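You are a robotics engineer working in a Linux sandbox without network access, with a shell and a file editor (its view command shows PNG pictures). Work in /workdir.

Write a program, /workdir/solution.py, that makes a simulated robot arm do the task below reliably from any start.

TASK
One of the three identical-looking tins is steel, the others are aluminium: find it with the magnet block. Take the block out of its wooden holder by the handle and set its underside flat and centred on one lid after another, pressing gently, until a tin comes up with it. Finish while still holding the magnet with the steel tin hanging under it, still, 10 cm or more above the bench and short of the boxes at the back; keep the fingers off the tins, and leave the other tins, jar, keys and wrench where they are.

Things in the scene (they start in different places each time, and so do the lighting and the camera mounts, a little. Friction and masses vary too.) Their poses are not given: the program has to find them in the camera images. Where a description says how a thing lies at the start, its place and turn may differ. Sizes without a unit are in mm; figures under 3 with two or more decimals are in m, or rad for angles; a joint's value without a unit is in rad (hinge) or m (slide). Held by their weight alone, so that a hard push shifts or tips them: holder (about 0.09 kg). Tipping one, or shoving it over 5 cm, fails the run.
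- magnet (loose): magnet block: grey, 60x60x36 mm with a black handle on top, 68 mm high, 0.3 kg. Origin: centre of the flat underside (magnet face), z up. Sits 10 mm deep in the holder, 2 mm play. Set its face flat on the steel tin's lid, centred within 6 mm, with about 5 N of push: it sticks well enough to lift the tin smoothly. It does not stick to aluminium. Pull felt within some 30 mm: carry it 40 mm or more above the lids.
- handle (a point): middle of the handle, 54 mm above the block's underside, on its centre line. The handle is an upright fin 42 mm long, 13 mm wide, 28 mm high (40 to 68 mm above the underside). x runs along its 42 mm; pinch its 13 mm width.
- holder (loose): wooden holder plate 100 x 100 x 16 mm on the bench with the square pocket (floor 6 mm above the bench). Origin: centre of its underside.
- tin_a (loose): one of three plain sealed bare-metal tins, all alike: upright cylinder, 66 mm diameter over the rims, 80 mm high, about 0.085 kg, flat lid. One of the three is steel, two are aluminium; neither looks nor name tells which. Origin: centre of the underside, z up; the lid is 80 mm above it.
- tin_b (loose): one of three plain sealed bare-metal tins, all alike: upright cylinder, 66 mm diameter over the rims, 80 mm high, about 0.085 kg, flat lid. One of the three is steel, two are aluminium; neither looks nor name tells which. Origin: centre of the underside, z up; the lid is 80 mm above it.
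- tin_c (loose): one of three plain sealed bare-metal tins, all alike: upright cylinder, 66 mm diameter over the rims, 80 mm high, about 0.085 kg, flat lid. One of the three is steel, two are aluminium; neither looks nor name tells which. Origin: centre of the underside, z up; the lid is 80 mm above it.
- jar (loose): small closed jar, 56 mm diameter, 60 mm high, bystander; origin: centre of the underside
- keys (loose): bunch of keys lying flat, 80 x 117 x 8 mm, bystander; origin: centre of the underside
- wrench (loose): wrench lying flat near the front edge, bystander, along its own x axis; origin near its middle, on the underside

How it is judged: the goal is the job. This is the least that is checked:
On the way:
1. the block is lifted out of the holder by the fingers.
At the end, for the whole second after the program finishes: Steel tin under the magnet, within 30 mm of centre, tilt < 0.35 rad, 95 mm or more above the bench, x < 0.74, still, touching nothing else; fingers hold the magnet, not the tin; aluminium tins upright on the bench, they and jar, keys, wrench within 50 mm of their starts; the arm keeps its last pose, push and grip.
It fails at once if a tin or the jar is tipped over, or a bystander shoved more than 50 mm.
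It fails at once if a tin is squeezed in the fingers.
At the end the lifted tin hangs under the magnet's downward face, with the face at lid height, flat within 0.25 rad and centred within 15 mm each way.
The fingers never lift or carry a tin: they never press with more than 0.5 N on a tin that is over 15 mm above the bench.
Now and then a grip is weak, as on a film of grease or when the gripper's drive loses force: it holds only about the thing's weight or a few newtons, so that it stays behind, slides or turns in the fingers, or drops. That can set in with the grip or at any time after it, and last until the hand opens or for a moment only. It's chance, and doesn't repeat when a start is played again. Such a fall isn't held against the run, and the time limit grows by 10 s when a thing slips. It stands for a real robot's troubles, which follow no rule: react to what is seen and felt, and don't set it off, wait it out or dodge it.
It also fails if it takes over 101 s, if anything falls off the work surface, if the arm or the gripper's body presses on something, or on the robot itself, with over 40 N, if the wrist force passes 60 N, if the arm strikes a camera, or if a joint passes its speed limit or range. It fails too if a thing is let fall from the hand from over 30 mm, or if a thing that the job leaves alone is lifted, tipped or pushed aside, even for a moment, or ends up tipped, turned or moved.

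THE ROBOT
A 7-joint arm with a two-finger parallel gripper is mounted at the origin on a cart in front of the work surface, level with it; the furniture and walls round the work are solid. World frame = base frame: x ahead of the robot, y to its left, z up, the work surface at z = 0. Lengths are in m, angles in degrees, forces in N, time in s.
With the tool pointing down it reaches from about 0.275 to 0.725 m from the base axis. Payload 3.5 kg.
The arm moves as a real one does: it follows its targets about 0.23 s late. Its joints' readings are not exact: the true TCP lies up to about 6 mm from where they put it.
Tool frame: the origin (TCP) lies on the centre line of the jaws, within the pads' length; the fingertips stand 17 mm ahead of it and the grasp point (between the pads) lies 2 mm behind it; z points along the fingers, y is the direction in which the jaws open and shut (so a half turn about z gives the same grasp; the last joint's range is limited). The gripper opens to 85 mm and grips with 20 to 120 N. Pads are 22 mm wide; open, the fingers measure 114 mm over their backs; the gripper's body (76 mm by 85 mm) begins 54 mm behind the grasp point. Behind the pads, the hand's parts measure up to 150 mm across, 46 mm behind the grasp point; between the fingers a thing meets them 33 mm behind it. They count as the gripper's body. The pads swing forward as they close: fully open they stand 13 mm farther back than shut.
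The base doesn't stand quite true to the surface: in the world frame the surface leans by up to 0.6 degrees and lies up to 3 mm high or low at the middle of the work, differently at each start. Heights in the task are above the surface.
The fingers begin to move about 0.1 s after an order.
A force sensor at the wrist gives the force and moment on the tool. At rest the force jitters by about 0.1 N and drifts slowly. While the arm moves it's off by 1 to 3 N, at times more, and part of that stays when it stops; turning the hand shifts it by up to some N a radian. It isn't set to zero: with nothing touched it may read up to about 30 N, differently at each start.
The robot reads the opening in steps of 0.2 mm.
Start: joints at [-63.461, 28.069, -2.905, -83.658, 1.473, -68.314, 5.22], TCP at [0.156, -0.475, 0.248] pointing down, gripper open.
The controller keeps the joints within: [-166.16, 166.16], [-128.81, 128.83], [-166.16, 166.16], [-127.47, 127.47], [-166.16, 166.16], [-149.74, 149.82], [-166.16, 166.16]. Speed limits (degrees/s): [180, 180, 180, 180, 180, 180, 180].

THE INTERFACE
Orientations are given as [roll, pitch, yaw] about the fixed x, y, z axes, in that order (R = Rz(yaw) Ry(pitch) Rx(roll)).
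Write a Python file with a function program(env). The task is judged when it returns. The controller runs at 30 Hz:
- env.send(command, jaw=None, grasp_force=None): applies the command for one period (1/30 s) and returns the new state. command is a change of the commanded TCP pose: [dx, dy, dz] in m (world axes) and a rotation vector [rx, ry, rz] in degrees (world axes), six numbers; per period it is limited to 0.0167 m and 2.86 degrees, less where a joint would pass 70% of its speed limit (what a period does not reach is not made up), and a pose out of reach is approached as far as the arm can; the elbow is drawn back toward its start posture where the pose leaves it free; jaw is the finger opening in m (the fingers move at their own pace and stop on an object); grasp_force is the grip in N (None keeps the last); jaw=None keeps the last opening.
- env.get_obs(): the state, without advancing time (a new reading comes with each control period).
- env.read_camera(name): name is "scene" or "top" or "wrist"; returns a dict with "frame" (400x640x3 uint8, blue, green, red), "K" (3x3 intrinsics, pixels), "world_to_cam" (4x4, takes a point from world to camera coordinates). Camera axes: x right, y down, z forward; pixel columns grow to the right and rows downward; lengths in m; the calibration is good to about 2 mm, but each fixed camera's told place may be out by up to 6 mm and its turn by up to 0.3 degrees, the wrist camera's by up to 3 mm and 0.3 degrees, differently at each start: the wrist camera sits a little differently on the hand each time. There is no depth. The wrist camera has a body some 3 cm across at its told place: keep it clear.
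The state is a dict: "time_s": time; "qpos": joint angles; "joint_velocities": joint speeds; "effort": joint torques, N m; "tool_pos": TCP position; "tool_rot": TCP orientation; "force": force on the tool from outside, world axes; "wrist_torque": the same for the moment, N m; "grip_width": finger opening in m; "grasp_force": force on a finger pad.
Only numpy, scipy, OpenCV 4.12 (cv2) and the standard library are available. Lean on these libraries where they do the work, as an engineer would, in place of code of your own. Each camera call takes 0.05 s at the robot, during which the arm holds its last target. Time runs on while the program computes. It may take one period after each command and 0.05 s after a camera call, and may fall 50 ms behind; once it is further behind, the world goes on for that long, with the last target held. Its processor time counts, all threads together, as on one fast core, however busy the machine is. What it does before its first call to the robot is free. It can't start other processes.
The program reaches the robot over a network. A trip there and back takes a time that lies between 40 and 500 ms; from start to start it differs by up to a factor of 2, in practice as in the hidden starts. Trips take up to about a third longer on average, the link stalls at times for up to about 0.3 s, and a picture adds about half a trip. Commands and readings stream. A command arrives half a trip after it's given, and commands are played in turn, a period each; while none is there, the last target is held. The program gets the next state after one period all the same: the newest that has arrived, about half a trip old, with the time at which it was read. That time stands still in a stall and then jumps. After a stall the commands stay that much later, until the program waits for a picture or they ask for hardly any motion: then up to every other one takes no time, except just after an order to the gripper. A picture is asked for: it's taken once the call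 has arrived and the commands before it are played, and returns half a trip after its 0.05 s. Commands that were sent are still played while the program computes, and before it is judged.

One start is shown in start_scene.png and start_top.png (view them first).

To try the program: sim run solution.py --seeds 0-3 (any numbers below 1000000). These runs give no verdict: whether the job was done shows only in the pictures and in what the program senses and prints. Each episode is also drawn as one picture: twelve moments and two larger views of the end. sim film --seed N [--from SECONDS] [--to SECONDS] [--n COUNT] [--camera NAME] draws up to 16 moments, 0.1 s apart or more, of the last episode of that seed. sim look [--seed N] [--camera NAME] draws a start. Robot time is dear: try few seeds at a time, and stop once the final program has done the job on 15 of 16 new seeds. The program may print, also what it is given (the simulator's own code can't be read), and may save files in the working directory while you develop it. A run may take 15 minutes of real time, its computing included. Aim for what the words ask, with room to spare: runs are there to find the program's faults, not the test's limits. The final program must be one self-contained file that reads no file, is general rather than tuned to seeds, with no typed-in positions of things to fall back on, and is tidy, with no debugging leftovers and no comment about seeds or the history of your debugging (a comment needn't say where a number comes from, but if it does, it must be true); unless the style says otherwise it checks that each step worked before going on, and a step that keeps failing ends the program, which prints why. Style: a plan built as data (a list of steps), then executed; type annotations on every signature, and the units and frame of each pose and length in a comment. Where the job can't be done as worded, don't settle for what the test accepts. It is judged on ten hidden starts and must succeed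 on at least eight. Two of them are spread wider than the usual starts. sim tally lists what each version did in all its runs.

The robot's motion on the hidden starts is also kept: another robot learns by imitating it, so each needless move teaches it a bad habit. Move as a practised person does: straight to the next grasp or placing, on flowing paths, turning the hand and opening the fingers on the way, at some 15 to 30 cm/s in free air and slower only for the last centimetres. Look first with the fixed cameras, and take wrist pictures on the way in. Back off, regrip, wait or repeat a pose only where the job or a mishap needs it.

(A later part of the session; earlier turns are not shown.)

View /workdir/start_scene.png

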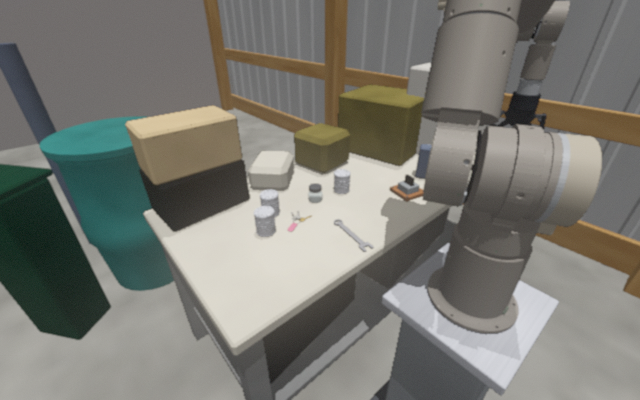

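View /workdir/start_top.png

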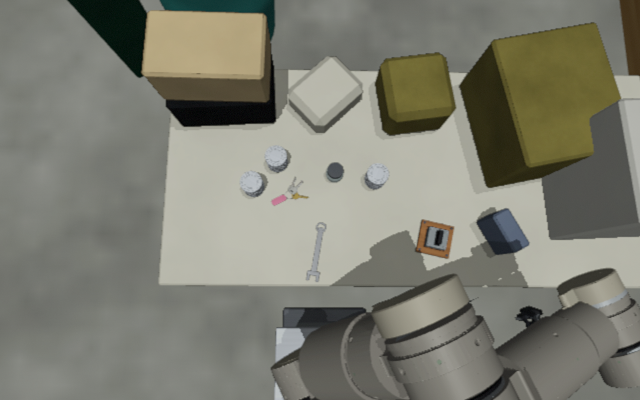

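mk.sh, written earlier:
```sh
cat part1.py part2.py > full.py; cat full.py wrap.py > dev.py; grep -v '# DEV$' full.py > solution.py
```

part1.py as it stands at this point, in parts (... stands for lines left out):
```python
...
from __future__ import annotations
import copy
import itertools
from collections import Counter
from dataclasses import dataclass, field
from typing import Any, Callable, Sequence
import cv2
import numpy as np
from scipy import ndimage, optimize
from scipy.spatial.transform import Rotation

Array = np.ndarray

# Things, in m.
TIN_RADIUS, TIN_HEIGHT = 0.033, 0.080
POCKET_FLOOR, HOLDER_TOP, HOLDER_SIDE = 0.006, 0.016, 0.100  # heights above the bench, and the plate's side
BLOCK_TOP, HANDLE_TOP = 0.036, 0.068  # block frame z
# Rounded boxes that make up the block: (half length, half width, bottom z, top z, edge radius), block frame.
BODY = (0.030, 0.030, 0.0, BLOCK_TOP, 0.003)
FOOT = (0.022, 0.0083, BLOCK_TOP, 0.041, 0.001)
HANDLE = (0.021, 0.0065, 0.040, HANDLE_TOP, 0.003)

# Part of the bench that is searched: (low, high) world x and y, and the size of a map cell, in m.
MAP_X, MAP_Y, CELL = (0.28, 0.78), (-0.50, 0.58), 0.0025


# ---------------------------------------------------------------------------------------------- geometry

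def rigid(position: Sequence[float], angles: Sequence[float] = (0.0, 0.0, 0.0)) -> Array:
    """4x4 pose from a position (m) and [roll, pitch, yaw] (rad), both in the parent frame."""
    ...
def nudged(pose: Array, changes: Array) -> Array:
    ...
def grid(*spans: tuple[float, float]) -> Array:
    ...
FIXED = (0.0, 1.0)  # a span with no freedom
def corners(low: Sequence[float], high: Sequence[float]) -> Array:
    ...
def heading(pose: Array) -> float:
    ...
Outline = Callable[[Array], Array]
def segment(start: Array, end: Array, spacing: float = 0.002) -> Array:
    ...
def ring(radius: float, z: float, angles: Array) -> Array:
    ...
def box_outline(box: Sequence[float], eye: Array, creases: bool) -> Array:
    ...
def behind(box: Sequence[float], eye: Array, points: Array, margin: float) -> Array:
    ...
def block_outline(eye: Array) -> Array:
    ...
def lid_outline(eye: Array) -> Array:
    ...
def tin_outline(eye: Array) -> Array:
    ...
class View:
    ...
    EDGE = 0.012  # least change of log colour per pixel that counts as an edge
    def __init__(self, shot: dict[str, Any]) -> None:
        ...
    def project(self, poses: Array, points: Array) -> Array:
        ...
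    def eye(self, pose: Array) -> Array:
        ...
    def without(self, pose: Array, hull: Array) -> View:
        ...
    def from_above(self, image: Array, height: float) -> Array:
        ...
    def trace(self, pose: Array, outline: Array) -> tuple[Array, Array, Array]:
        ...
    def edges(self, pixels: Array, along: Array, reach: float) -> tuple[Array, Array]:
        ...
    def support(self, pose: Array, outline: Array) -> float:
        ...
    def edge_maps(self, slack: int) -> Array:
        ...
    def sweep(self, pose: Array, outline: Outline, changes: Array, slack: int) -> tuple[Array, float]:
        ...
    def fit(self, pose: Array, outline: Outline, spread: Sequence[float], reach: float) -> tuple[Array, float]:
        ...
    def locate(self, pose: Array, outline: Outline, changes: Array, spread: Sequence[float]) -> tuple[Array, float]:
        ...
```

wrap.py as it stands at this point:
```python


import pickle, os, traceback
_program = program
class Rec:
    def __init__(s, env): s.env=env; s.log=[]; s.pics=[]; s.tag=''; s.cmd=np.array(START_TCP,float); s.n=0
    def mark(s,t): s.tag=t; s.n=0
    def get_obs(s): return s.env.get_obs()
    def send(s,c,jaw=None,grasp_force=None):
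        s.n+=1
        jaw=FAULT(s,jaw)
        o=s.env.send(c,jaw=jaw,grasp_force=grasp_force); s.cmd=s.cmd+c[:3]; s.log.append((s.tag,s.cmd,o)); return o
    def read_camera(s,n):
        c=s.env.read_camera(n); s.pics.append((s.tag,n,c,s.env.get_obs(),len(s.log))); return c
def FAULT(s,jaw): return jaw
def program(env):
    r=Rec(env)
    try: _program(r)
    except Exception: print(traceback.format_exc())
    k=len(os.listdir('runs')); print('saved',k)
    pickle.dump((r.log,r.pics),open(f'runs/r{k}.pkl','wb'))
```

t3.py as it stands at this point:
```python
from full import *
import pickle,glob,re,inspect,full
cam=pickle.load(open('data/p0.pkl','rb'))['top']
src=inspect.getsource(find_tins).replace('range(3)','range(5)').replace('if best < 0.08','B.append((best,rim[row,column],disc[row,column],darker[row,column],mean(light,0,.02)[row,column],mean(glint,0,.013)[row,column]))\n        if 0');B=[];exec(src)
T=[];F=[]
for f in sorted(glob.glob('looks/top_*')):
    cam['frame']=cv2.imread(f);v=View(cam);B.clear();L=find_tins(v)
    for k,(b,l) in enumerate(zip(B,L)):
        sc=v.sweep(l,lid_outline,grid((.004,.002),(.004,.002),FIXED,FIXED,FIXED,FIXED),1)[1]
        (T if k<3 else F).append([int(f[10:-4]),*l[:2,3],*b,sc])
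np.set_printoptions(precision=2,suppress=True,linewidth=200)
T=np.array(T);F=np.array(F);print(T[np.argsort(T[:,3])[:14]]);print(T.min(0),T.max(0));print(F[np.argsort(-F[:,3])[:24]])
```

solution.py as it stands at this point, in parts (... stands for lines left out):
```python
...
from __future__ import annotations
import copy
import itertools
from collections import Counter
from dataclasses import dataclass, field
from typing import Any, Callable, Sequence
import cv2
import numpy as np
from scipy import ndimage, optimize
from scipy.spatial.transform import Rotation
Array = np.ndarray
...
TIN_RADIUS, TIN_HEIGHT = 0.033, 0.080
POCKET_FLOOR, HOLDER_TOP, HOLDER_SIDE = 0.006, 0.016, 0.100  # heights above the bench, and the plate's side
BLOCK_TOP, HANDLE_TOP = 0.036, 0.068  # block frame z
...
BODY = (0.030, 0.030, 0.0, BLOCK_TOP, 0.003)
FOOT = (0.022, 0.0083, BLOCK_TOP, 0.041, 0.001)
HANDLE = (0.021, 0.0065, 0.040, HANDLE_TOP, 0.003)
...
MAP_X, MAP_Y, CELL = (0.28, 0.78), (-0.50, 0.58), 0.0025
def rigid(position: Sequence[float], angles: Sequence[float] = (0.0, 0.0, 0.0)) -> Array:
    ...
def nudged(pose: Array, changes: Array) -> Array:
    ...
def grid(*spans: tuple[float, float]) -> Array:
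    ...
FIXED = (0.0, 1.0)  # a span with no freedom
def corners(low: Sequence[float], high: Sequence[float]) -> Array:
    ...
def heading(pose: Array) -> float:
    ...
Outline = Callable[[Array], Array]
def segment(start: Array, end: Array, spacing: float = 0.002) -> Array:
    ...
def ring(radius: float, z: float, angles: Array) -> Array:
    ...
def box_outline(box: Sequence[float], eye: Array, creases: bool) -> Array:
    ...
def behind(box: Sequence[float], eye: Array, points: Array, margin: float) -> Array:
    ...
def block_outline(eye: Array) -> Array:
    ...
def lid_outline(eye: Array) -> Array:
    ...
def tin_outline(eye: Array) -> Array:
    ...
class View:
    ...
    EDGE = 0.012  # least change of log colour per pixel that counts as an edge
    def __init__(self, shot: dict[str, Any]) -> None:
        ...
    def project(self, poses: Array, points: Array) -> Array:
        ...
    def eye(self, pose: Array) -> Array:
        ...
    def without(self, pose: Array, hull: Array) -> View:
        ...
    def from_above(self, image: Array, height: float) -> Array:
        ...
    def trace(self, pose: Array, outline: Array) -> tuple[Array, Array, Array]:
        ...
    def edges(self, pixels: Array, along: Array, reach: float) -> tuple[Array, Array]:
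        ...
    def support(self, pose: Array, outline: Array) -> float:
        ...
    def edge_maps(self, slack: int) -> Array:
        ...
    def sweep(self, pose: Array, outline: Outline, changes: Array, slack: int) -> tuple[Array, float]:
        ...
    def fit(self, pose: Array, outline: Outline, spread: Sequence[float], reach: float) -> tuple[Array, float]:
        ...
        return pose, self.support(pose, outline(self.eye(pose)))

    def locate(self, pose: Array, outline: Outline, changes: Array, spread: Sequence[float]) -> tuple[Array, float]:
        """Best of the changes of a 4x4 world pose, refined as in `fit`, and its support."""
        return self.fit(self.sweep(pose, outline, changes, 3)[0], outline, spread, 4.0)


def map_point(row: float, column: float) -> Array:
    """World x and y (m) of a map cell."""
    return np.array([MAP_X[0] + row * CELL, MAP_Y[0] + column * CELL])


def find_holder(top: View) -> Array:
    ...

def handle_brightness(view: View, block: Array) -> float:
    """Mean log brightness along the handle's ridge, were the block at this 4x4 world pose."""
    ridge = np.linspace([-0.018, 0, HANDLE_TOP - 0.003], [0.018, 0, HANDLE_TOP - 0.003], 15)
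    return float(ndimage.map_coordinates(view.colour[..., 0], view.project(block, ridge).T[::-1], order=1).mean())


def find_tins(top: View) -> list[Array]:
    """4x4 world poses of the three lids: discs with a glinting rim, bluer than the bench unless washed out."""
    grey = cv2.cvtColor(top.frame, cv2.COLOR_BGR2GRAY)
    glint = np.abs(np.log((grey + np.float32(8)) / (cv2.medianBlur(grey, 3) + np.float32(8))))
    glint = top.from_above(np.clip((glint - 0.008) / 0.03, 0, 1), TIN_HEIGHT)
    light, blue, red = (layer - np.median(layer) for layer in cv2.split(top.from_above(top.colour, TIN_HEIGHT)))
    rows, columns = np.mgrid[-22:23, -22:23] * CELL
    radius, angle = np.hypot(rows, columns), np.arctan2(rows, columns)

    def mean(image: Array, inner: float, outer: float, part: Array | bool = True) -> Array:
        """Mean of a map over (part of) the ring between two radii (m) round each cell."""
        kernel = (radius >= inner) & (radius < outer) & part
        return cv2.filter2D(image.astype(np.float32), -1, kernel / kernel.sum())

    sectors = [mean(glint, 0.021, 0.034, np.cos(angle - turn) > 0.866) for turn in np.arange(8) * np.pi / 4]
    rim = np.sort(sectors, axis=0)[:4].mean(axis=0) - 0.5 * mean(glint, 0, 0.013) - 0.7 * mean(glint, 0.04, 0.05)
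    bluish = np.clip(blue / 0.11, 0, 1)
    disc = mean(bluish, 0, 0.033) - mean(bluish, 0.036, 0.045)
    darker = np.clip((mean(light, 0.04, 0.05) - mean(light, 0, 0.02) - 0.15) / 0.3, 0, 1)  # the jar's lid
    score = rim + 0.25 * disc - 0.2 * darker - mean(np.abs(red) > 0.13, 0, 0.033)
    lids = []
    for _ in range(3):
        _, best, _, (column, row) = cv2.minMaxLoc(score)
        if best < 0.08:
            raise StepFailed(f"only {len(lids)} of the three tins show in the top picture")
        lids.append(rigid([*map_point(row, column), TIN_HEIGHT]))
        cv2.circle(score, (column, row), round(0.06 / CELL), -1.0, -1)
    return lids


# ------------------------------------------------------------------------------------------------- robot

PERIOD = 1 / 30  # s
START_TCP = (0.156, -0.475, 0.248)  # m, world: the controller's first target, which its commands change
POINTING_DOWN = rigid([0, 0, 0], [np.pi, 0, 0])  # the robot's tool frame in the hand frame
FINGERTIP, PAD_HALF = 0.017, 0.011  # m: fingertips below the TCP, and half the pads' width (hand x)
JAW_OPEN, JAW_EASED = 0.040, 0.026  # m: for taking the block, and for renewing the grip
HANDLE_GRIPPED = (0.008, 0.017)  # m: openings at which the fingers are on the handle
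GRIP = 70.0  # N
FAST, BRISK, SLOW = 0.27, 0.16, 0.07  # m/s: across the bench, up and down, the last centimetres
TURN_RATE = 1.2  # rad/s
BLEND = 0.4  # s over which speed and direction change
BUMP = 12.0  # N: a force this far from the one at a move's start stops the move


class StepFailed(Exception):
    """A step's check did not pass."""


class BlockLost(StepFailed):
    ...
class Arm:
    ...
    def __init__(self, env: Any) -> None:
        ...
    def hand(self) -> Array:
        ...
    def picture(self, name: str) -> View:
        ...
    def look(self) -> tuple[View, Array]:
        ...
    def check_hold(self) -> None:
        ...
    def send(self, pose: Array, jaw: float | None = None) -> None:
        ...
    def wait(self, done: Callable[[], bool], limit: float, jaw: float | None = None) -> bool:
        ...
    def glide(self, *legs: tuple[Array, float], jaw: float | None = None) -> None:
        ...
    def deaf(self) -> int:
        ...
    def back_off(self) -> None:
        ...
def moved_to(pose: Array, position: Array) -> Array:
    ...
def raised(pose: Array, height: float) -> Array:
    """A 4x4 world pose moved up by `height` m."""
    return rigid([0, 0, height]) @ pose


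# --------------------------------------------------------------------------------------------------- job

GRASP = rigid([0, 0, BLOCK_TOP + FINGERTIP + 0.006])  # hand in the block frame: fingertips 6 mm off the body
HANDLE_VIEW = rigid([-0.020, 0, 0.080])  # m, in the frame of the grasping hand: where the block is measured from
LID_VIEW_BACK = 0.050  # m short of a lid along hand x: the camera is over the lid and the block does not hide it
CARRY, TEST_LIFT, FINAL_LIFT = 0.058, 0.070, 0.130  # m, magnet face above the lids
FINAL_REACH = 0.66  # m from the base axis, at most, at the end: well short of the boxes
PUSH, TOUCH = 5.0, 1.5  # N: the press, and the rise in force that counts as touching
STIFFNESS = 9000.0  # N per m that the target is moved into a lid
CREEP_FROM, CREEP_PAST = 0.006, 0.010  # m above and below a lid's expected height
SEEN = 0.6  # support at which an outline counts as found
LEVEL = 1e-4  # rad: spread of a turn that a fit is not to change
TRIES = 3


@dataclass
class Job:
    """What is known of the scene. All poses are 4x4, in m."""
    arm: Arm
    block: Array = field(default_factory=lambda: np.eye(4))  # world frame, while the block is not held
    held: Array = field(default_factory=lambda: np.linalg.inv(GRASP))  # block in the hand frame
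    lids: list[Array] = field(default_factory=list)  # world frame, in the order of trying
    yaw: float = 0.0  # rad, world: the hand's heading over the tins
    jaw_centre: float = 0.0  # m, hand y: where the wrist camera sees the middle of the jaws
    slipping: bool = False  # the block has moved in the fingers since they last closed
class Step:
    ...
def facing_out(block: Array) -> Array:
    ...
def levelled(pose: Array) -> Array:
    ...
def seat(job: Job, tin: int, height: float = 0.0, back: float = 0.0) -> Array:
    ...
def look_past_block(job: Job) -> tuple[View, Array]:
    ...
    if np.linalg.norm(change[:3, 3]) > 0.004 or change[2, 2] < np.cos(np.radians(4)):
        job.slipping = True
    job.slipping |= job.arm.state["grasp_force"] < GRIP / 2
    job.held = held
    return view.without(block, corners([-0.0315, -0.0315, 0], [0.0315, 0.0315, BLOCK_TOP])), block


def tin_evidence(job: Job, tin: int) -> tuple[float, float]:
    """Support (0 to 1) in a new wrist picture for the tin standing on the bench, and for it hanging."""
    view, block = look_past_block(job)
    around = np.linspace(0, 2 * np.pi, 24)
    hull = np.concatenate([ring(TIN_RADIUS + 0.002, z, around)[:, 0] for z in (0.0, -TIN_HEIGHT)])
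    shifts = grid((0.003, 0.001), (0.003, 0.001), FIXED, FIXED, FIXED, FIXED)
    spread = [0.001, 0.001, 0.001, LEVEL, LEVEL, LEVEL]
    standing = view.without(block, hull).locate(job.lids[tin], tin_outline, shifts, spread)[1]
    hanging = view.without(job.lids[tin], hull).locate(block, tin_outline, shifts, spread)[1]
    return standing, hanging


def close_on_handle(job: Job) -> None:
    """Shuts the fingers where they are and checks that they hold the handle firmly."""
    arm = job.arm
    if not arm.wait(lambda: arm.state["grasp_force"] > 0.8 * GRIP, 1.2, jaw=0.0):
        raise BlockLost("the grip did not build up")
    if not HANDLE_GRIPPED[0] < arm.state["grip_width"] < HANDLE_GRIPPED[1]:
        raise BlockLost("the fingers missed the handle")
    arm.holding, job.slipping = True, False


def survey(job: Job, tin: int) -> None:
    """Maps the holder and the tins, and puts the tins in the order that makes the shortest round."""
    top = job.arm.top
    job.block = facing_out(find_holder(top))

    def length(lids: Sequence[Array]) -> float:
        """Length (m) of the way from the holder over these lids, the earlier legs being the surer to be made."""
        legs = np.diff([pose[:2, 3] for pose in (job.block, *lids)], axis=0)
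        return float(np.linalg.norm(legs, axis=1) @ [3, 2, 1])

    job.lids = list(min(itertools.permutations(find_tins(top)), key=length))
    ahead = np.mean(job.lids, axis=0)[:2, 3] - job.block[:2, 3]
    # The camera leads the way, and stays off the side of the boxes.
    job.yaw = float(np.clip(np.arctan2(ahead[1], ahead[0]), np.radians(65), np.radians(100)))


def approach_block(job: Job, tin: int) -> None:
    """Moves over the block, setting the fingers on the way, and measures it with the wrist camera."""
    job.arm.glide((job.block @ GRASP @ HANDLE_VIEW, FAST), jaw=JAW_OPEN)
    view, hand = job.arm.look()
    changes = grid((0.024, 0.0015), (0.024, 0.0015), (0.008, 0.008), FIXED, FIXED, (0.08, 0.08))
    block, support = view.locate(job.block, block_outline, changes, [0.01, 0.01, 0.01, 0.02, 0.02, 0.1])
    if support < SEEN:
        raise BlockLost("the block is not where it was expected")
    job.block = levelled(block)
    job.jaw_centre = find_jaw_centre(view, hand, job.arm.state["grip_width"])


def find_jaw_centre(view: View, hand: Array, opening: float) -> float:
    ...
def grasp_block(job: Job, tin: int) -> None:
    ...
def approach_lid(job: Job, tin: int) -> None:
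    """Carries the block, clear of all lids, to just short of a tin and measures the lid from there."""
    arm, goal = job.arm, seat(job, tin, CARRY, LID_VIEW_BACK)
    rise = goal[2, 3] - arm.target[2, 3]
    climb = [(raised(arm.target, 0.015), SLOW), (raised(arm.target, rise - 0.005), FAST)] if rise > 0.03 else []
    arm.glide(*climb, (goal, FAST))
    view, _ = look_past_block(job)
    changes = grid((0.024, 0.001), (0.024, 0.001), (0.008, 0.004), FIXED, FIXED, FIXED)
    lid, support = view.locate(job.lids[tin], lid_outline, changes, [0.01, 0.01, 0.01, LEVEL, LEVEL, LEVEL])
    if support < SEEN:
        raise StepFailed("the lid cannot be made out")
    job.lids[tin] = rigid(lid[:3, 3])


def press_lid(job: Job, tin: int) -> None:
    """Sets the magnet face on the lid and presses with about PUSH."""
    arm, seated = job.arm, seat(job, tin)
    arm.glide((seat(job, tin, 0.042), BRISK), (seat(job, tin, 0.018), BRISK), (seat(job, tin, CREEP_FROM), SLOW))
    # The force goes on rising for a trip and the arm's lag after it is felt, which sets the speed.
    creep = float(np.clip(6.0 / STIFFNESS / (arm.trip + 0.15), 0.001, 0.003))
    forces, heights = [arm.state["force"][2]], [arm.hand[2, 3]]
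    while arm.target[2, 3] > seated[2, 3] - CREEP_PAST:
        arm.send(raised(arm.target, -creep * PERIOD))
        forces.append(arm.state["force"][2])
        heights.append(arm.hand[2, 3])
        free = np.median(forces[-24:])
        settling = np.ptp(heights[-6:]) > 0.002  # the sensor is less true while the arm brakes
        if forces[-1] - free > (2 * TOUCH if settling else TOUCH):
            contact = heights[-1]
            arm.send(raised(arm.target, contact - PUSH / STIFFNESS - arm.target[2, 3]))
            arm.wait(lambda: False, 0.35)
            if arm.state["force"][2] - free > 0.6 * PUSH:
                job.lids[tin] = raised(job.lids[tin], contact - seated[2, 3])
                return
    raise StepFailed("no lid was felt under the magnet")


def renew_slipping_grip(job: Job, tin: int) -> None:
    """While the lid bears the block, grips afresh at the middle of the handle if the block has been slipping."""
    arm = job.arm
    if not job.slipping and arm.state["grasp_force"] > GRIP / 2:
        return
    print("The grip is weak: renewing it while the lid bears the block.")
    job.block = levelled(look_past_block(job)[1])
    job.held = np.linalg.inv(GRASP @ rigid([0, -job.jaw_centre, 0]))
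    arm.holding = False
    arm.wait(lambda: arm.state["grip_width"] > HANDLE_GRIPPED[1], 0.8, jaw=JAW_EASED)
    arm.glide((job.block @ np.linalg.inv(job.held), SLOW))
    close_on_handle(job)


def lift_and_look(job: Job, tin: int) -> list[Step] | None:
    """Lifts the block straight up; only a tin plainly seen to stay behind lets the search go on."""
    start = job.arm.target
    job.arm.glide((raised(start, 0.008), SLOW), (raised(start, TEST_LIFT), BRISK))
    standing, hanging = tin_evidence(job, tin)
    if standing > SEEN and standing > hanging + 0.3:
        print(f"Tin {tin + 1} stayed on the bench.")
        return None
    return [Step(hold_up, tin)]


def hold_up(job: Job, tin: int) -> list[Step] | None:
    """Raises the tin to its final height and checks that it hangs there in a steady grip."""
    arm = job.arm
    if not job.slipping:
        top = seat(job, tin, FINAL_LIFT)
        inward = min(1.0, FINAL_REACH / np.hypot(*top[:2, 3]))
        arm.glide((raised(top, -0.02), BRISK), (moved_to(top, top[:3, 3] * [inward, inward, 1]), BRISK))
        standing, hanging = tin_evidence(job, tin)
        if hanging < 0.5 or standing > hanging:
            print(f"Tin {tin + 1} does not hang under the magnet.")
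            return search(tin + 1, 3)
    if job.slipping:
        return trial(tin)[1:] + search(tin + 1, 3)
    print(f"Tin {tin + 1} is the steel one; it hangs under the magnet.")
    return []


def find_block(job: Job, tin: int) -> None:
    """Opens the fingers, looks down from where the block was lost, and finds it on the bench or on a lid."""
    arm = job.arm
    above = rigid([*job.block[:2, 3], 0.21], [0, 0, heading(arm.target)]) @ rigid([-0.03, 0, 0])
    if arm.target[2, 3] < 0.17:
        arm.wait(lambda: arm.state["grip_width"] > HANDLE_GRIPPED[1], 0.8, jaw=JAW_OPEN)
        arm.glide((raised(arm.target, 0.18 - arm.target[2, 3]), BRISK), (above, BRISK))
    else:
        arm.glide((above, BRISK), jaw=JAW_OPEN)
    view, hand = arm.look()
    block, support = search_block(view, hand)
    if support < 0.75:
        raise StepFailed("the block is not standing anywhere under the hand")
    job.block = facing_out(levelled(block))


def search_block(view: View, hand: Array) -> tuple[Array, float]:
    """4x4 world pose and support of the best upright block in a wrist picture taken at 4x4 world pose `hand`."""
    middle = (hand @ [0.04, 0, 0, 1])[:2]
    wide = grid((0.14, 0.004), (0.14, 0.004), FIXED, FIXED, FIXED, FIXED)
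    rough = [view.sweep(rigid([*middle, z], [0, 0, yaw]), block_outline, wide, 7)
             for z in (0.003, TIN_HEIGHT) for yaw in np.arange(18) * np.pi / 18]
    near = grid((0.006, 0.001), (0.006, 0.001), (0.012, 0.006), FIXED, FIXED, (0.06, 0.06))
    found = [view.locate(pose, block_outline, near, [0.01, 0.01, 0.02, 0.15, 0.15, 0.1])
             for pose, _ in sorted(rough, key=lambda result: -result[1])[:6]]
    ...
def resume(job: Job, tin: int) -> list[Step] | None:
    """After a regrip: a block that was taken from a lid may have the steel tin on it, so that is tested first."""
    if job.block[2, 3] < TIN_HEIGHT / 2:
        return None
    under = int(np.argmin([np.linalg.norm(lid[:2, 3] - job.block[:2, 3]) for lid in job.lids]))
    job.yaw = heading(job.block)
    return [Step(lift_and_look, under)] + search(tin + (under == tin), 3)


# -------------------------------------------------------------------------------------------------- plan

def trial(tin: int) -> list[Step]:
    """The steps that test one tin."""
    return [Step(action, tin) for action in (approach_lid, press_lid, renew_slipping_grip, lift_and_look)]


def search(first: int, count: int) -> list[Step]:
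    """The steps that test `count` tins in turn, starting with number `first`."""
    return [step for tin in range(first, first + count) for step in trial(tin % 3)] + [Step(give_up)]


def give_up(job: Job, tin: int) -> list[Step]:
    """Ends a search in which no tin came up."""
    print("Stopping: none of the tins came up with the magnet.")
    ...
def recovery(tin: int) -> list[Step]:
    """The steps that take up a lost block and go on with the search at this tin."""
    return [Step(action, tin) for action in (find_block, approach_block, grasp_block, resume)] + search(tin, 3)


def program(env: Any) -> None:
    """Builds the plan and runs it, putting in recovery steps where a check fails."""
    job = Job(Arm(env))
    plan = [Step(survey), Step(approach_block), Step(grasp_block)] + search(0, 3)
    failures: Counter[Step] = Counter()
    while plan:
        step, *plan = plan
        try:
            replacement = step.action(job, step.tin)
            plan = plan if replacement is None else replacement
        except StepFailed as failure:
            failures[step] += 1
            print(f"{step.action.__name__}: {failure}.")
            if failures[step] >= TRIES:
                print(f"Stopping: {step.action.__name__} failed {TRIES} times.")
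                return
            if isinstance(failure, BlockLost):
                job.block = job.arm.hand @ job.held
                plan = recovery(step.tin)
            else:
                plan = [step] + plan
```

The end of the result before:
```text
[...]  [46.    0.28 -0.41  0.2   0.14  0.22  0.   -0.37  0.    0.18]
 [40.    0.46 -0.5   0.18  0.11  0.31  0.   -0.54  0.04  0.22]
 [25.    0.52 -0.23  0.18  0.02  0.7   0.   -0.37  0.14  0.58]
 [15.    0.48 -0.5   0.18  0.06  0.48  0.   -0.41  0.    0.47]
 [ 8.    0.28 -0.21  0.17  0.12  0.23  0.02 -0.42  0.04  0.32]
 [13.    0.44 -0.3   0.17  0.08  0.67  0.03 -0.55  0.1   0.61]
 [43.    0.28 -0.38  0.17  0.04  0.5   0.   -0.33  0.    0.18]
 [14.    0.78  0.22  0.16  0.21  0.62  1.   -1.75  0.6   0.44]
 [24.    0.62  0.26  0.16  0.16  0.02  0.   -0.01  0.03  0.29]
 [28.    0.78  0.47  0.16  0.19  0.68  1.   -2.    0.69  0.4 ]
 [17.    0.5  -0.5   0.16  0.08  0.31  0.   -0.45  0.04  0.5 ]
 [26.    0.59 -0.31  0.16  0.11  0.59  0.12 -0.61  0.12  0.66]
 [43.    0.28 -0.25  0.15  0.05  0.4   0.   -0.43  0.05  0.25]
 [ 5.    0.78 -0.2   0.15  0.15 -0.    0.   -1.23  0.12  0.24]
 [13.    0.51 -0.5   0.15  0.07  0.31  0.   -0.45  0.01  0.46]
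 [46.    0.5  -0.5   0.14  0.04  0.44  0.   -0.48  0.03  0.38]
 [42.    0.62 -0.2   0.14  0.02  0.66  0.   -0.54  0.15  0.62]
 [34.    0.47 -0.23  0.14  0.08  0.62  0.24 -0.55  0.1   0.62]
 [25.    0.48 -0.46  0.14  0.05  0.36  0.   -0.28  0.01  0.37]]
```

```bash
cd /workdir; python3 - <<'E'
s=open('part1.py').read()
s=s.replace("# Part of the bench that is searched: (low, high) world x and y, and the size of a map cell, in m.\nMAP_X, MAP_Y, CELL = (0.28, 0.78), (-0.50, 0.58), 0.0025",
"# The map of the bench: (low, high) world x and y, and the size of a cell, in m.\nMAP_X, MAP_Y, CELL = (0.26, 0.80), (-0.50, 0.62), 0.0025\nREACH = 0.77  # m from the base axis: nothing farther out is taken for a tin")
s=s.replace("TIN_RADIUS, TIN_HEIGHT = 0.033, 0.080","TIN_RADIUS, TIN_HEIGHT = 0.0322, 0.080  # the radius is that of the rim's edge in pictures")
open('part1.py','w').write(s)
s=open('part2.py').read()
def rep(a,b):
    global s
    assert a in s,a
    s=s.replace(a,b)
def cut(a,b,new):
    global s
    i=s.index(a);j=s.index(b,i);s=s[:i]+new+s[j:]
rep('''def find_tins(top: View) -> list[Array]:
    """4x4 world poses of the three lids: discs with a glinting rim, bluer than the bench unless washed out."""''','''def find_tins(top: View, block: Array) -> list[Array]:
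    """4x4 world poses of the three lids, away from the 4x4 world pose `block`.

    A lid is a smooth disc with a glinting rim, bluer than the bench unless the picture is washed out.
    """''')
rep('''    score = rim + 0.25 * disc - 0.2 * darker - mean(np.abs(red) > 0.13, 0, 0.033)
''','''    coloured = (np.abs(red) > 0.13) | (blue > 0.35) | (light < -0.9)
    score = rim + 0.25 * disc - 0.2 * darker - mean(coloured, 0, 0.033)
    x, y = map_point(*np.indices(score.shape))
    score[(np.hypot(x, y) > REACH) | (np.hypot(x - block[0, 3], y - block[1, 3]) < 0.06)] = -1.0
    score = np.pad(score[20:-20, 20:-20], 20, constant_values=-1.0)  # the rings must lie within the map
''')
rep("def map_point(row: float, column: float)","def map_point(row: float | Array, column: float | Array)")
rep("find_tins(top))","find_tins(top, job.block))")
rep("TURN_RATE = 1.2","TURN_RATE = 1.3")
rep("PUSH, TOUCH = 5.0, 1.5  # N: the press, and the rise in force that counts as touching\nSTIFFNESS = 9000.0","PUSH, TOUCH = 5.0, 1.2  # N: the press, and the rise in force that counts as touching\nSTIFFNESS = 10000.0")
rep("CREEP_FROM, CREEP_PAST = 0.006, 0.010  # m above and below a lid's expected height\n","CREEP_PAST = 0.012  # m below a lid's expected height at which feeling for it is given up\n")
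rep("    slipping: bool","""    level: Array = field(default_factory=lambda: np.zeros(3))  # m, world: last measured point at lid height
    doubt: float = 0.0  # m by which the next lid may be higher than expected
    pressed: tuple[View, Array] | None = None  # wrist picture and block's world pose during the last press
    slipping: bool""")
cut('def tin_evidence','def close_on_handle','''def tin_hull(margin: float) -> Array:
    """Points (m, tin frame) whose hull is a tin made wider by `margin` m."""
    return np.concatenate([ring(TIN_RADIUS + margin, z, np.linspace(0, 2 * np.pi, 32))[:, 0] for z in (0, -TIN_HEIGHT)])


def hanging_match(job: Job, view: View, block: Array) -> float:
    """How alike (-1 to 1) the place under the block, at a 4x4 world pose, is to how it looked during the press.

    A tin that came up has not moved in the wrist picture; one that stayed shows its lid where its wall was.
    """
    if job.pressed is None:
        return 0.0
    before, seated = job.pressed
    mask = before.clear - before.without(seated, tin_hull(0.0)).clear
    x, y, width, height = cv2.boundingRect(mask)
    wall = np.array([[TIN_RADIUS, 0, -TIN_HEIGHT / 2]])
    shift = (view.project(block, wall) - before.project(seated, wall))[0]
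    if mask.sum() < 200:
        return 0.0
    old, new = (shot.colour[..., 0] - cv2.GaussianBlur(shot.colour[..., 0], (0, 0), 2.5) for shot in (before, view))
    area = cv2.getRectSubPix(new, (width + 4, height + 4), tuple(shift + [x + (width - 1) / 2, y + (height - 1) / 2]))
    window = np.s_[y:y + height, x:x + width]
    return float(np.nan_to_num(cv2.matchTemplate(area, old[window], cv2.TM_CCOEFF_NORMED, mask=mask[window])).max())


def standing_support(view: View, lid: Array, outline: Outline) -> float:
    """Support (0 to 1) in a wrist picture for an outline of a tin whose lid is still at a 4x4 world pose."""
    shifts = grid((0.002, 0.001), (0.002, 0.001), FIXED, FIXED, FIXED, FIXED)
    return view.locate(lid, outline, shifts, [0.001, 0.001, 0.002, LEVEL, LEVEL, LEVEL])[1]


''')
rep('''    job.block = levelled(block)
    job.jaw_centre''','''    job.block = levelled(block)
    if not job.level.any():
        job.level = block[:3, 3] + [0, 0, TIN_HEIGHT - POCKET_FLOOR]
    job.jaw_centre''')
rep('''    arm, goal = job.arm, seat(job, tin, CARRY, LID_VIEW_BACK)
''','''    job.lids[tin][2, 3] = job.level[2]
    arm, goal = job.arm, seat(job, tin, CARRY, LID_VIEW_BACK)
''')
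rep('''    climb = [(raised(arm.target, 0.015), SLOW), (raised(arm.target, rise - 0.005), FAST)] if rise > 0.03 else []
''','''    climb = [(raised(arm.target, 0.012), SLOW), (raised(arm.target, rise - 0.005), FAST)] if rise > 0.03 else []
''')
rep("(0.024, 0.001), (0.024, 0.001), (0.008, 0.004)","(0.026, 0.001), (0.026, 0.001), (0.004, 0.004)")
rep('''    job.lids[tin] = rigid(lid[:3, 3])
''','''    # The lid's size in the picture tells its height less well than the last contact does; the bench may lean.
    job.lids[tin] = rigid([*lid[:2, 3], job.level[2]])
    job.doubt = 0.002 + 0.01 * float(np.linalg.norm(lid[:2, 3] - job.level[:2]))
    job.pressed = None
''')
cut('def press_lid','def find_block','''def press_lid(job: Job, tin: int) -> None:
    """Sets the magnet face on the lid, presses with about PUSH, and takes a picture of it seated."""
    arm, seated = job.arm, seat(job, tin)
    height = arm.target[2, 3] - seated[2, 3]
    legs = [(seat(job, tin, over), BRISK) for over in (max(height - 0.02, 0.042), 0.02) if over < height]
    arm.glide(*legs, (seat(job, tin, job.doubt), SLOW))
    while arm.target[2, 3] > seated[2, 3] - CREEP_PAST:
        free, contact = arm.feel_down(seated[2, 3] - CREEP_PAST)
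        view, block = look_past_block(job)
        arm.wait(lambda: arm.state["force"][2] - free > 0.6 * PUSH, 0.2)
        print("contact", round((contact - seated[2, 3]) * 1000, 2), "doubt", round(job.doubt * 1000, 1), "push", round(arm.state["force"][2] - free, 1), round(arm.state["time_s"], 1))  # DEV
        if arm.state["force"][2] - free > 0.6 * PUSH:
            job.lids[tin][2, 3] = block[2, 3]
            job.level, job.doubt, job.pressed = job.lids[tin][:3, 3].copy(), 0.002, (view, block)
            return
    raise StepFailed("no lid was felt under the magnet")


def renew_slipping_grip(job: Job, tin: int) -> None:
    """If the block has been slipping, grips afresh at the middle of the handle while the lid bears it."""
    if not job.slipping:
        return
    print("The grip is weak: renewing it while the lid bears the block.")
    arm = job.arm
    job.block = levelled(arm.hand @ job.held)
    job.held = np.linalg.inv(GRASP @ rigid([0, -job.jaw_centre, 0]))
    arm.holding = False
    arm.wait(lambda: arm.state["grip_width"] > HANDLE_GRIPPED[1], 0.8, jaw=JAW_EASED)
    arm.glide((job.block @ np.linalg.inv(job.held), SLOW))
    close_on_handle(job)
    job.pressed = look_past_block(job)


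def lift_and_look(job: Job, tin: int) -> list[Step] | None:
    """Lifts the block straight up; only a tin plainly seen to stay behind lets the search go on."""
    start = job.arm.target
    job.arm.glide((raised(start, 0.006), SLOW), (raised(start, TEST_LIFT), BRISK))
    view, block = look_past_block(job)
    if job.slipping:
        return set_down_again(tin)
    match = hanging_match(job, view, block)
    standing = standing_support(view.without(block, tin_hull(0.002)), job.lids[tin], tin_outline)
    print("match", round(match, 2), "standing", round(standing, 2))  # DEV
    if match > MATCHED:
        return [Step(hold_up, tin)]
    if job.pressed is not None and match < MATCHED - 0.15 and standing > SEEN:
        print(f"Tin {tin + 1} stayed on the bench.")
        return None
    return [Step(look_for_lid, tin)]


def look_for_lid(job: Job, tin: int) -> list[Step]:
    """Settles a doubtful lift: rises clear of all tins and draws back until the tin's place is in full view."""
    job.arm.glide((seat(job, tin, FINAL_LIFT - 0.02), BRISK), (seat(job, tin, FINAL_LIFT, LID_VIEW_BACK), BRISK))
    view, block = look_past_block(job)
    standing = standing_support(view.without(block, tin_hull(0.002)), job.lids[tin], lid_outline)
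    print("lid standing", round(standing, 2))  # DEV
    if standing > SEEN:
        print(f"Tin {tin + 1} stayed on the bench.")
        return search(tin + 1)
    job.pressed = view, block
    return [Step(hold_up, tin)]


def hold_up(job: Job, tin: int) -> list[Step]:
    """Raises the tin to its final height and checks that it hangs there in a steady grip."""
    arm = job.arm
    top = raised(arm.target, seat(job, tin, FINAL_LIFT)[2, 3] - arm.target[2, 3])
    inward = min(1.0, FINAL_REACH / np.hypot(*top[:2, 3]))
    clear = [(raised(top, -0.02), BRISK)] if top[2, 3] - arm.target[2, 3] > 0.02 else []
    arm.glide(*clear, (moved_to(top, top[:3, 3] * [inward, inward, 1]), BRISK))
    arm.wait(lambda: np.linalg.norm(arm.hand[:3, 3] - arm.target[:3, 3]) < 0.003, 0.8)
    view, block = look_past_block(job)
    if job.slipping:
        return set_down_again(tin)
    shifts = grid((0.012, 0.001), (0.012, 0.001), FIXED, FIXED, FIXED, FIXED)
    lid, support = view.locate(levelled(block), tin_outline, shifts, [0.005, 0.005, 0.001, LEVEL, LEVEL, LEVEL])
    print("final match", round(hanging_match(job, view, block), 2), "support", round(support, 2), "off", ((np.linalg.inv(levelled(block)) @ lid)[:3, 3] * 1000).round(1))  # DEV
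    if hanging_match(job, view, block) < MATCHED - 0.15:
        return [Step(look_for_lid, tin)]
    print(f"Tin {tin + 1} is the steel one; it hangs under the magnet.")
    return []


''')
rep("LEVEL = 1e-4","MATCHED = 0.6  # likeness to the picture of the press at which a tin counts as hanging\nLEVEL = 1e-4")
rep("search(tin + (under == tin), 3)","search(tin + (under == tin))")
rep("    job.yaw = heading(job.block)\n","    job.yaw, job.pressed = heading(job.block), None\n")
rep('''def search(first: int, count: int) -> list[Step]:
    """The steps that test `count` tins in turn, starting with number `first`."""
    return [step for tin in range(first, first + count)''','''def set_down_again(tin: int) -> list[Step]:
    """The steps that put a slipping block back on this tin for a new grip, and then go on."""
    return trial(tin)[1:] + search(tin + 1)


def search(first: int) -> list[Step]:
    """The steps that test the three tins in turn, starting with index `first`."""
    return [step for tin in range(first, first + 3)''')
rep("search(tin, 3)","search(tin)");rep("search(0, 3)","search(0)")
rep('''    @property
    def deaf''','''    def feel_down(self, floor: float) -> tuple[float, float]:
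        """Creeps down, to world z = `floor` m at most, until it touches, and sets the target that gives PUSH.

        Returns the upward force (N) that the sensor reads in free air and the hand's world z (m) at the touch.
        """
        # The force goes on rising for a trip and the arm's lag after it is felt, which sets the speed.
        speed = float(np.clip(PUSH / STIFFNESS / (self.trip + 0.15), 0.001, 0.002))
        forces, heights = [self.state["force"][2]], [self.hand[2, 3]]
        while self.target[2, 3] > floor:
            self.send(raised(self.target, -speed * PERIOD))
            forces.append(self.state["force"][2])
            heights.append(self.hand[2, 3])
            braking = np.ptp(heights[-8:]) > 0.0015  # the sensor is less true then
            if forces[-1] - np.median(forces[-24:]) > (2.5 * TOUCH if braking else TOUCH):
                self.send(raised(self.target, heights[-1] - PUSH / STIFFNESS - self.target[2, 3]))
                break
        return float(np.median(forces[-24:])), heights[-1]

    @property
    def deaf''')
rep('''PUSH, TOUCH = 5.0, 1.2  # N: the press, and the rise in force that counts as touching
STIFFNESS = 10000.0  # N per m that the target is moved into a lid
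''','')
rep('''BUMP = 12.0''','''PUSH, TOUCH = 5.0, 1.2  # N: the press, and the rise in force that counts as touching
STIFFNESS = 10000.0  # N per m that the target is moved into a lid
BUMP = 12.0''')
rep("START_TCP = (0.156, -0.475, 0.248)","START_TCP = (0.156, -0.475, 0.2483)")
open('part2.py','w').write(s)
s=open('wrap.py').read()
s=s.replace('''    k=len(os.listdir('runs')); print('saved',k)
    pickle''','''    finally: k=len(os.listdir('runs')); print('saved',k); pickle''')
open('wrap.py','w').write(s)
E
sh mk.sh; sed -i 's/L=find_tins(v)/L=find_tins(v,find_holder(v))/' t3.py; python3 t3.py; sim run dev.py --seeds 2,6,11
```

```text
[[24.    0.62  0.26  0.16  0.16  0.02  0.   -0.01  0.03  0.29]
 [32.    0.65  0.26  0.2   0.2   0.    0.   -0.01  0.04  0.3 ]
 [33.    0.57  0.18  0.2   0.14  0.26  0.    0.04  0.04  0.44]
 [15.    0.52  0.06  0.23  0.21  0.07  0.    0.    0.    0.4 ]
 [33.    0.45  0.37  0.24  0.2   0.17  0.    0.04  0.02  0.51]
 [ 4.    0.56  0.4   0.25  0.17  0.31  0.   -0.    0.04  0.43]
 [ 6.    0.5   0.33  0.26  0.24  0.08  0.   -0.    0.03  0.36]
 [ 6.    0.55  0.06  0.26  0.24  0.1   0.   -0.    0.01  0.32]
 [24.    0.44 -0.09  0.27  0.26  0.05  0.   -0.   -0.    0.41]
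 [28.    0.54  0.46  0.28  0.15  0.5   0.    0.04  0.02  0.57]
 [33.    0.61 -0.08  0.28  0.22  0.26  0.    0.04  0.06  0.36]
 [32.    0.51  0.29  0.29  0.28  0.04  0.   -0.01  0.03  0.34]
 [15.    0.55  0.3   0.31  0.29  0.11  0.   -0.    0.03  0.37]
 [15.    0.61  0.05  0.32  0.27  0.19  0.    0.    0.    0.43]]
[ 0.    0.39 -0.13  0.16  0.14  0.    0.   -0.23 -0.    0.29] [47.    0.71  0.46  0.61  0.39  0.94  0.    0.25  0.09  0.88]
[[ 9.    0.69  0.19  0.11  0.11  0.02  0.   -0.26  0.02  0.25]
 [41.    0.66  0.2   0.08  0.07  0.04  0.   -0.05  0.02  0.2 ]
 [44.    0.62  0.35  0.07  0.07  0.07  0.   -0.2   0.04  0.26]
 [18.    0.68  0.18  0.07  0.06  0.06  0.   -0.05  0.01  0.19]
 [34.    0.68  0.3   0.07  0.06  0.06  0.   -0.05  0.08  0.26]
 [20.    0.69  0.21  0.07  0.06  0.04  0.    0.23  0.01  0.23]
 [45.    0.65  0.29  0.07  0.05  0.06  0.   -0.25  0.14  0.22]
 [44.    0.59  0.07  0.07  0.1   0.68  1.   -0.54  0.09  0.55]
 [11.    0.35  0.02  0.07 -0.01  0.3   0.   -0.01  0.12  0.14]
 [40.    0.66  0.19  0.07  0.05  0.05  0.   -0.04  0.05  0.22]
 [11.    0.63 -0.04  0.06  0.08  0.72  1.   -0.65  0.13  0.54]
 [19.    0.64  0.19  0.06  0.05  0.05  0.   -0.03  0.01  0.17]
 [22.    0.67  0.2   0.06  0.09 -0.01  0.   -0.05  0.03  0.24]
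 [ 3.    0.66  0.21  0.06  0.04  0.08  0.   -0.08  0.14  0.21]
 [13.    0.7   0.2   0.06  0.05  0.03  0.   -0.07  0.03  0.2 ]
 [ 8.    0.47  0.53  0.06  0.    0.22  0.   -0.44  0.01  0.15]
 [31.    0.67  0.29  0.06  0.03  0.1   0.   -0.06  0.18  0.34]
 [ 1.    0.71  0.07  0.06  0.07  0.75  1.   -0.64  0.07  0.66]
 [25.    0.68  0.23  0.06  0.05  0.02  0.   -0.04  0.01  0.19]
 [43.    0.43  0.52  0.06 -0.    0.23  0.   -0.4   0.    0.15]
 [ 8.    0.39  0.53  0.06 -0.    0.23  0.   -0.43  0.    0.15]
 [35.    0.67  0.25  0.06  0.04  0.05  0.   -0.04  0.02  0.18]
 [43.    0.54  0.52  0.06 -0.    0.23  0.   -0.35  0.    0.15]
 [26.    0.67  0.1   0.05  0.08  0.68  1.   -0.57  0.06  0.74]]
seed 2: ran (16.17 s, 0.25 s of it while the program computed)
  peaks (forces smoothed over 0.04 s; joint_speed as a share of its limit): {'wrist_N': 9.34, 'joint_speed': 0.36}
  printed:
    block [ 0.527 -0.218  0.006] lids [array([ 0.61 , -0.122]), array([0.562, 0.098]), array([0.548, 0.292])] trip 0.15556666666666666
    block [ 524.2 -222.5    6.7] [  0.2   1.1 -28.5] 0.99
    pads [-0.0013 -0.0004]
    jaw -0.0008499999999999892
    approach_lid: the hand bumped into something.
    held [ -0.3  -0.7 -59.9] [-0.1  1.3 -0. ] 1.0 False
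    lid [ 613.9 -131.5   82.7] 1.0
    held [ -0.3  -0.7 -59.5] [-0.2  1.4 -0. ] 1.0 False
    contact 1.12 doubt 3.3 push 9.5 12.1
    held [ -0.3  -0.7 -59.8] [-0.2  1.4 -0.1] 1.0 False
    match 0.94 standing 0.78
    held [ -0.4  -0.8 -59.9] [-0.3  1.5 -0. ] 1.0 False
    final match 0.94 support 0.93 off [ 0.2 -0.9  0.1]
    Tin 1 is the steel one; it hangs under the magnet.
    saved 1
seed 6: ran (17.66 s, 0.22 s of it while the program computed)
  peaks (forces smoothed over 0.04 s; joint_speed as a share of its limit): {'wrist_N': 10.27, 'joint_speed': 0.32}
  printed:
    block [ 0.455 -0.149  0.006] lids [array([0.528, 0.04 ]), array([0.435, 0.192]), array([0.475, 0.315])] trip 0.16390000000000002
    block [ 455.9 -151.4   14.4] [  0.1   2.6 -13.2] 0.99
    pads [-0.0022 -0.0007]
    jaw -0.0014499999999999908
    approach_lid: the hand bumped into something.
    held [  0.8  -1.1 -59.8] [-0.1  2.1  0. ] 1.0 False
    lid [536.2  37.2  85.9] 0.99
    held [  0.8  -1.1 -59.8] [-0.2  2.1  0. ] 1.0 False
    contact -0.12 doubt 4.0 push 10.8 13.4
    held [  0.8  -1.1 -59.8] [-0.2  2.1  0. ] 1.0 False
    match 0.91 standing 0.78
    held [  0.8  -1.1 -59.8] [-0.2  2.1  0.1] 1.0 False
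    final match 0.92 support 0.95 off [-0.3  0.4  0.1]
    Tin 1 is the steel one; it hangs under the magnet.
    saved 2
seed 11: ran (36.22 s, 0.31 s of it while the program computed)
  peaks (forces smoothed over 0.04 s; joint_speed as a share of its limit): {'wrist_N': 17.38, 'joint_speed': 0.23}
  printed:
    block [ 0.432 -0.277  0.006] lids [array([0.455, 0.073]), array([0.58, 0.07]), array([0.615, 0.192])] trip 0.22223333333333337
    block [ 442.1 -279.1   10.5] [  3.7   2.  -32.7] 0.92
    pads [-0.0016 -0.0009]
    jaw -0.0012499999999999903
    approach_lid: the hand bumped into something.
    held [ -0.6  -3.1 -63.6] [-1.8 -0.5 -0. ] 1.0 True
    lid [470.6  72.   76.1] 0.9
    held [ -1.1  -3.  -63.7] [-1.8 -0.2 -0.1] 1.0 True
    contact -3.46 doubt 5.5 push 9.0 18.5
    The grip is weak: renewing it while the lid bears the block.
    held [ -1.1  -1.8 -60.6] [-0.9  1.9  0.3] 1.0 False
    held [ -1.1  -1.8 -60.6] [-0.9  1.9  0.3] 1.0 False
    match 0.65 standing 0.91
    held [ -1.1  -1.7 -60.6] [-0.7  2.   0.3] 0.99 False
    final match 0.14 support 0.74 off [ 5.9  1.7 -6.2]
    held [ -1.1  -1.7 -60.5] [-0.6  2.1  0.3] 1.0 False
    lid standing 0.99
    Tin 1 stayed on the bench.
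    held [ -1.1  -1.7 -60.7] [-0.7  2.   0.3] 1.0 False
    lid [600.2  65.6  77.1] 0.99
    held [ -1.1  -1.7 -60.7] [-0.7  2.   0.4] 1.0 False
    contact -0.27 doubt 3.3 push 8.6 31.5
    held [ -1.1  -1.7 -60.7] [-0.7  1.9  0.2] 1.0 False
    match 0.71 standing 1.0
    held [ -1.1  -1.7 -60.7] [-0.7  1.9  0.2] 1.0 False
    final match 0.77 support 1.0 off [1.3 1.  0. ]
    Tin 2 is the steel one; it hangs under the magnet.
    saved 3
seed 2 drawn, picture: /workdir/pics/film_8_2.png
seed 6 drawn, picture: /workdir/pics/film_8_6.png
seed 11 drawn, picture: /workdir/pics/film_8_11.png
3 run
```

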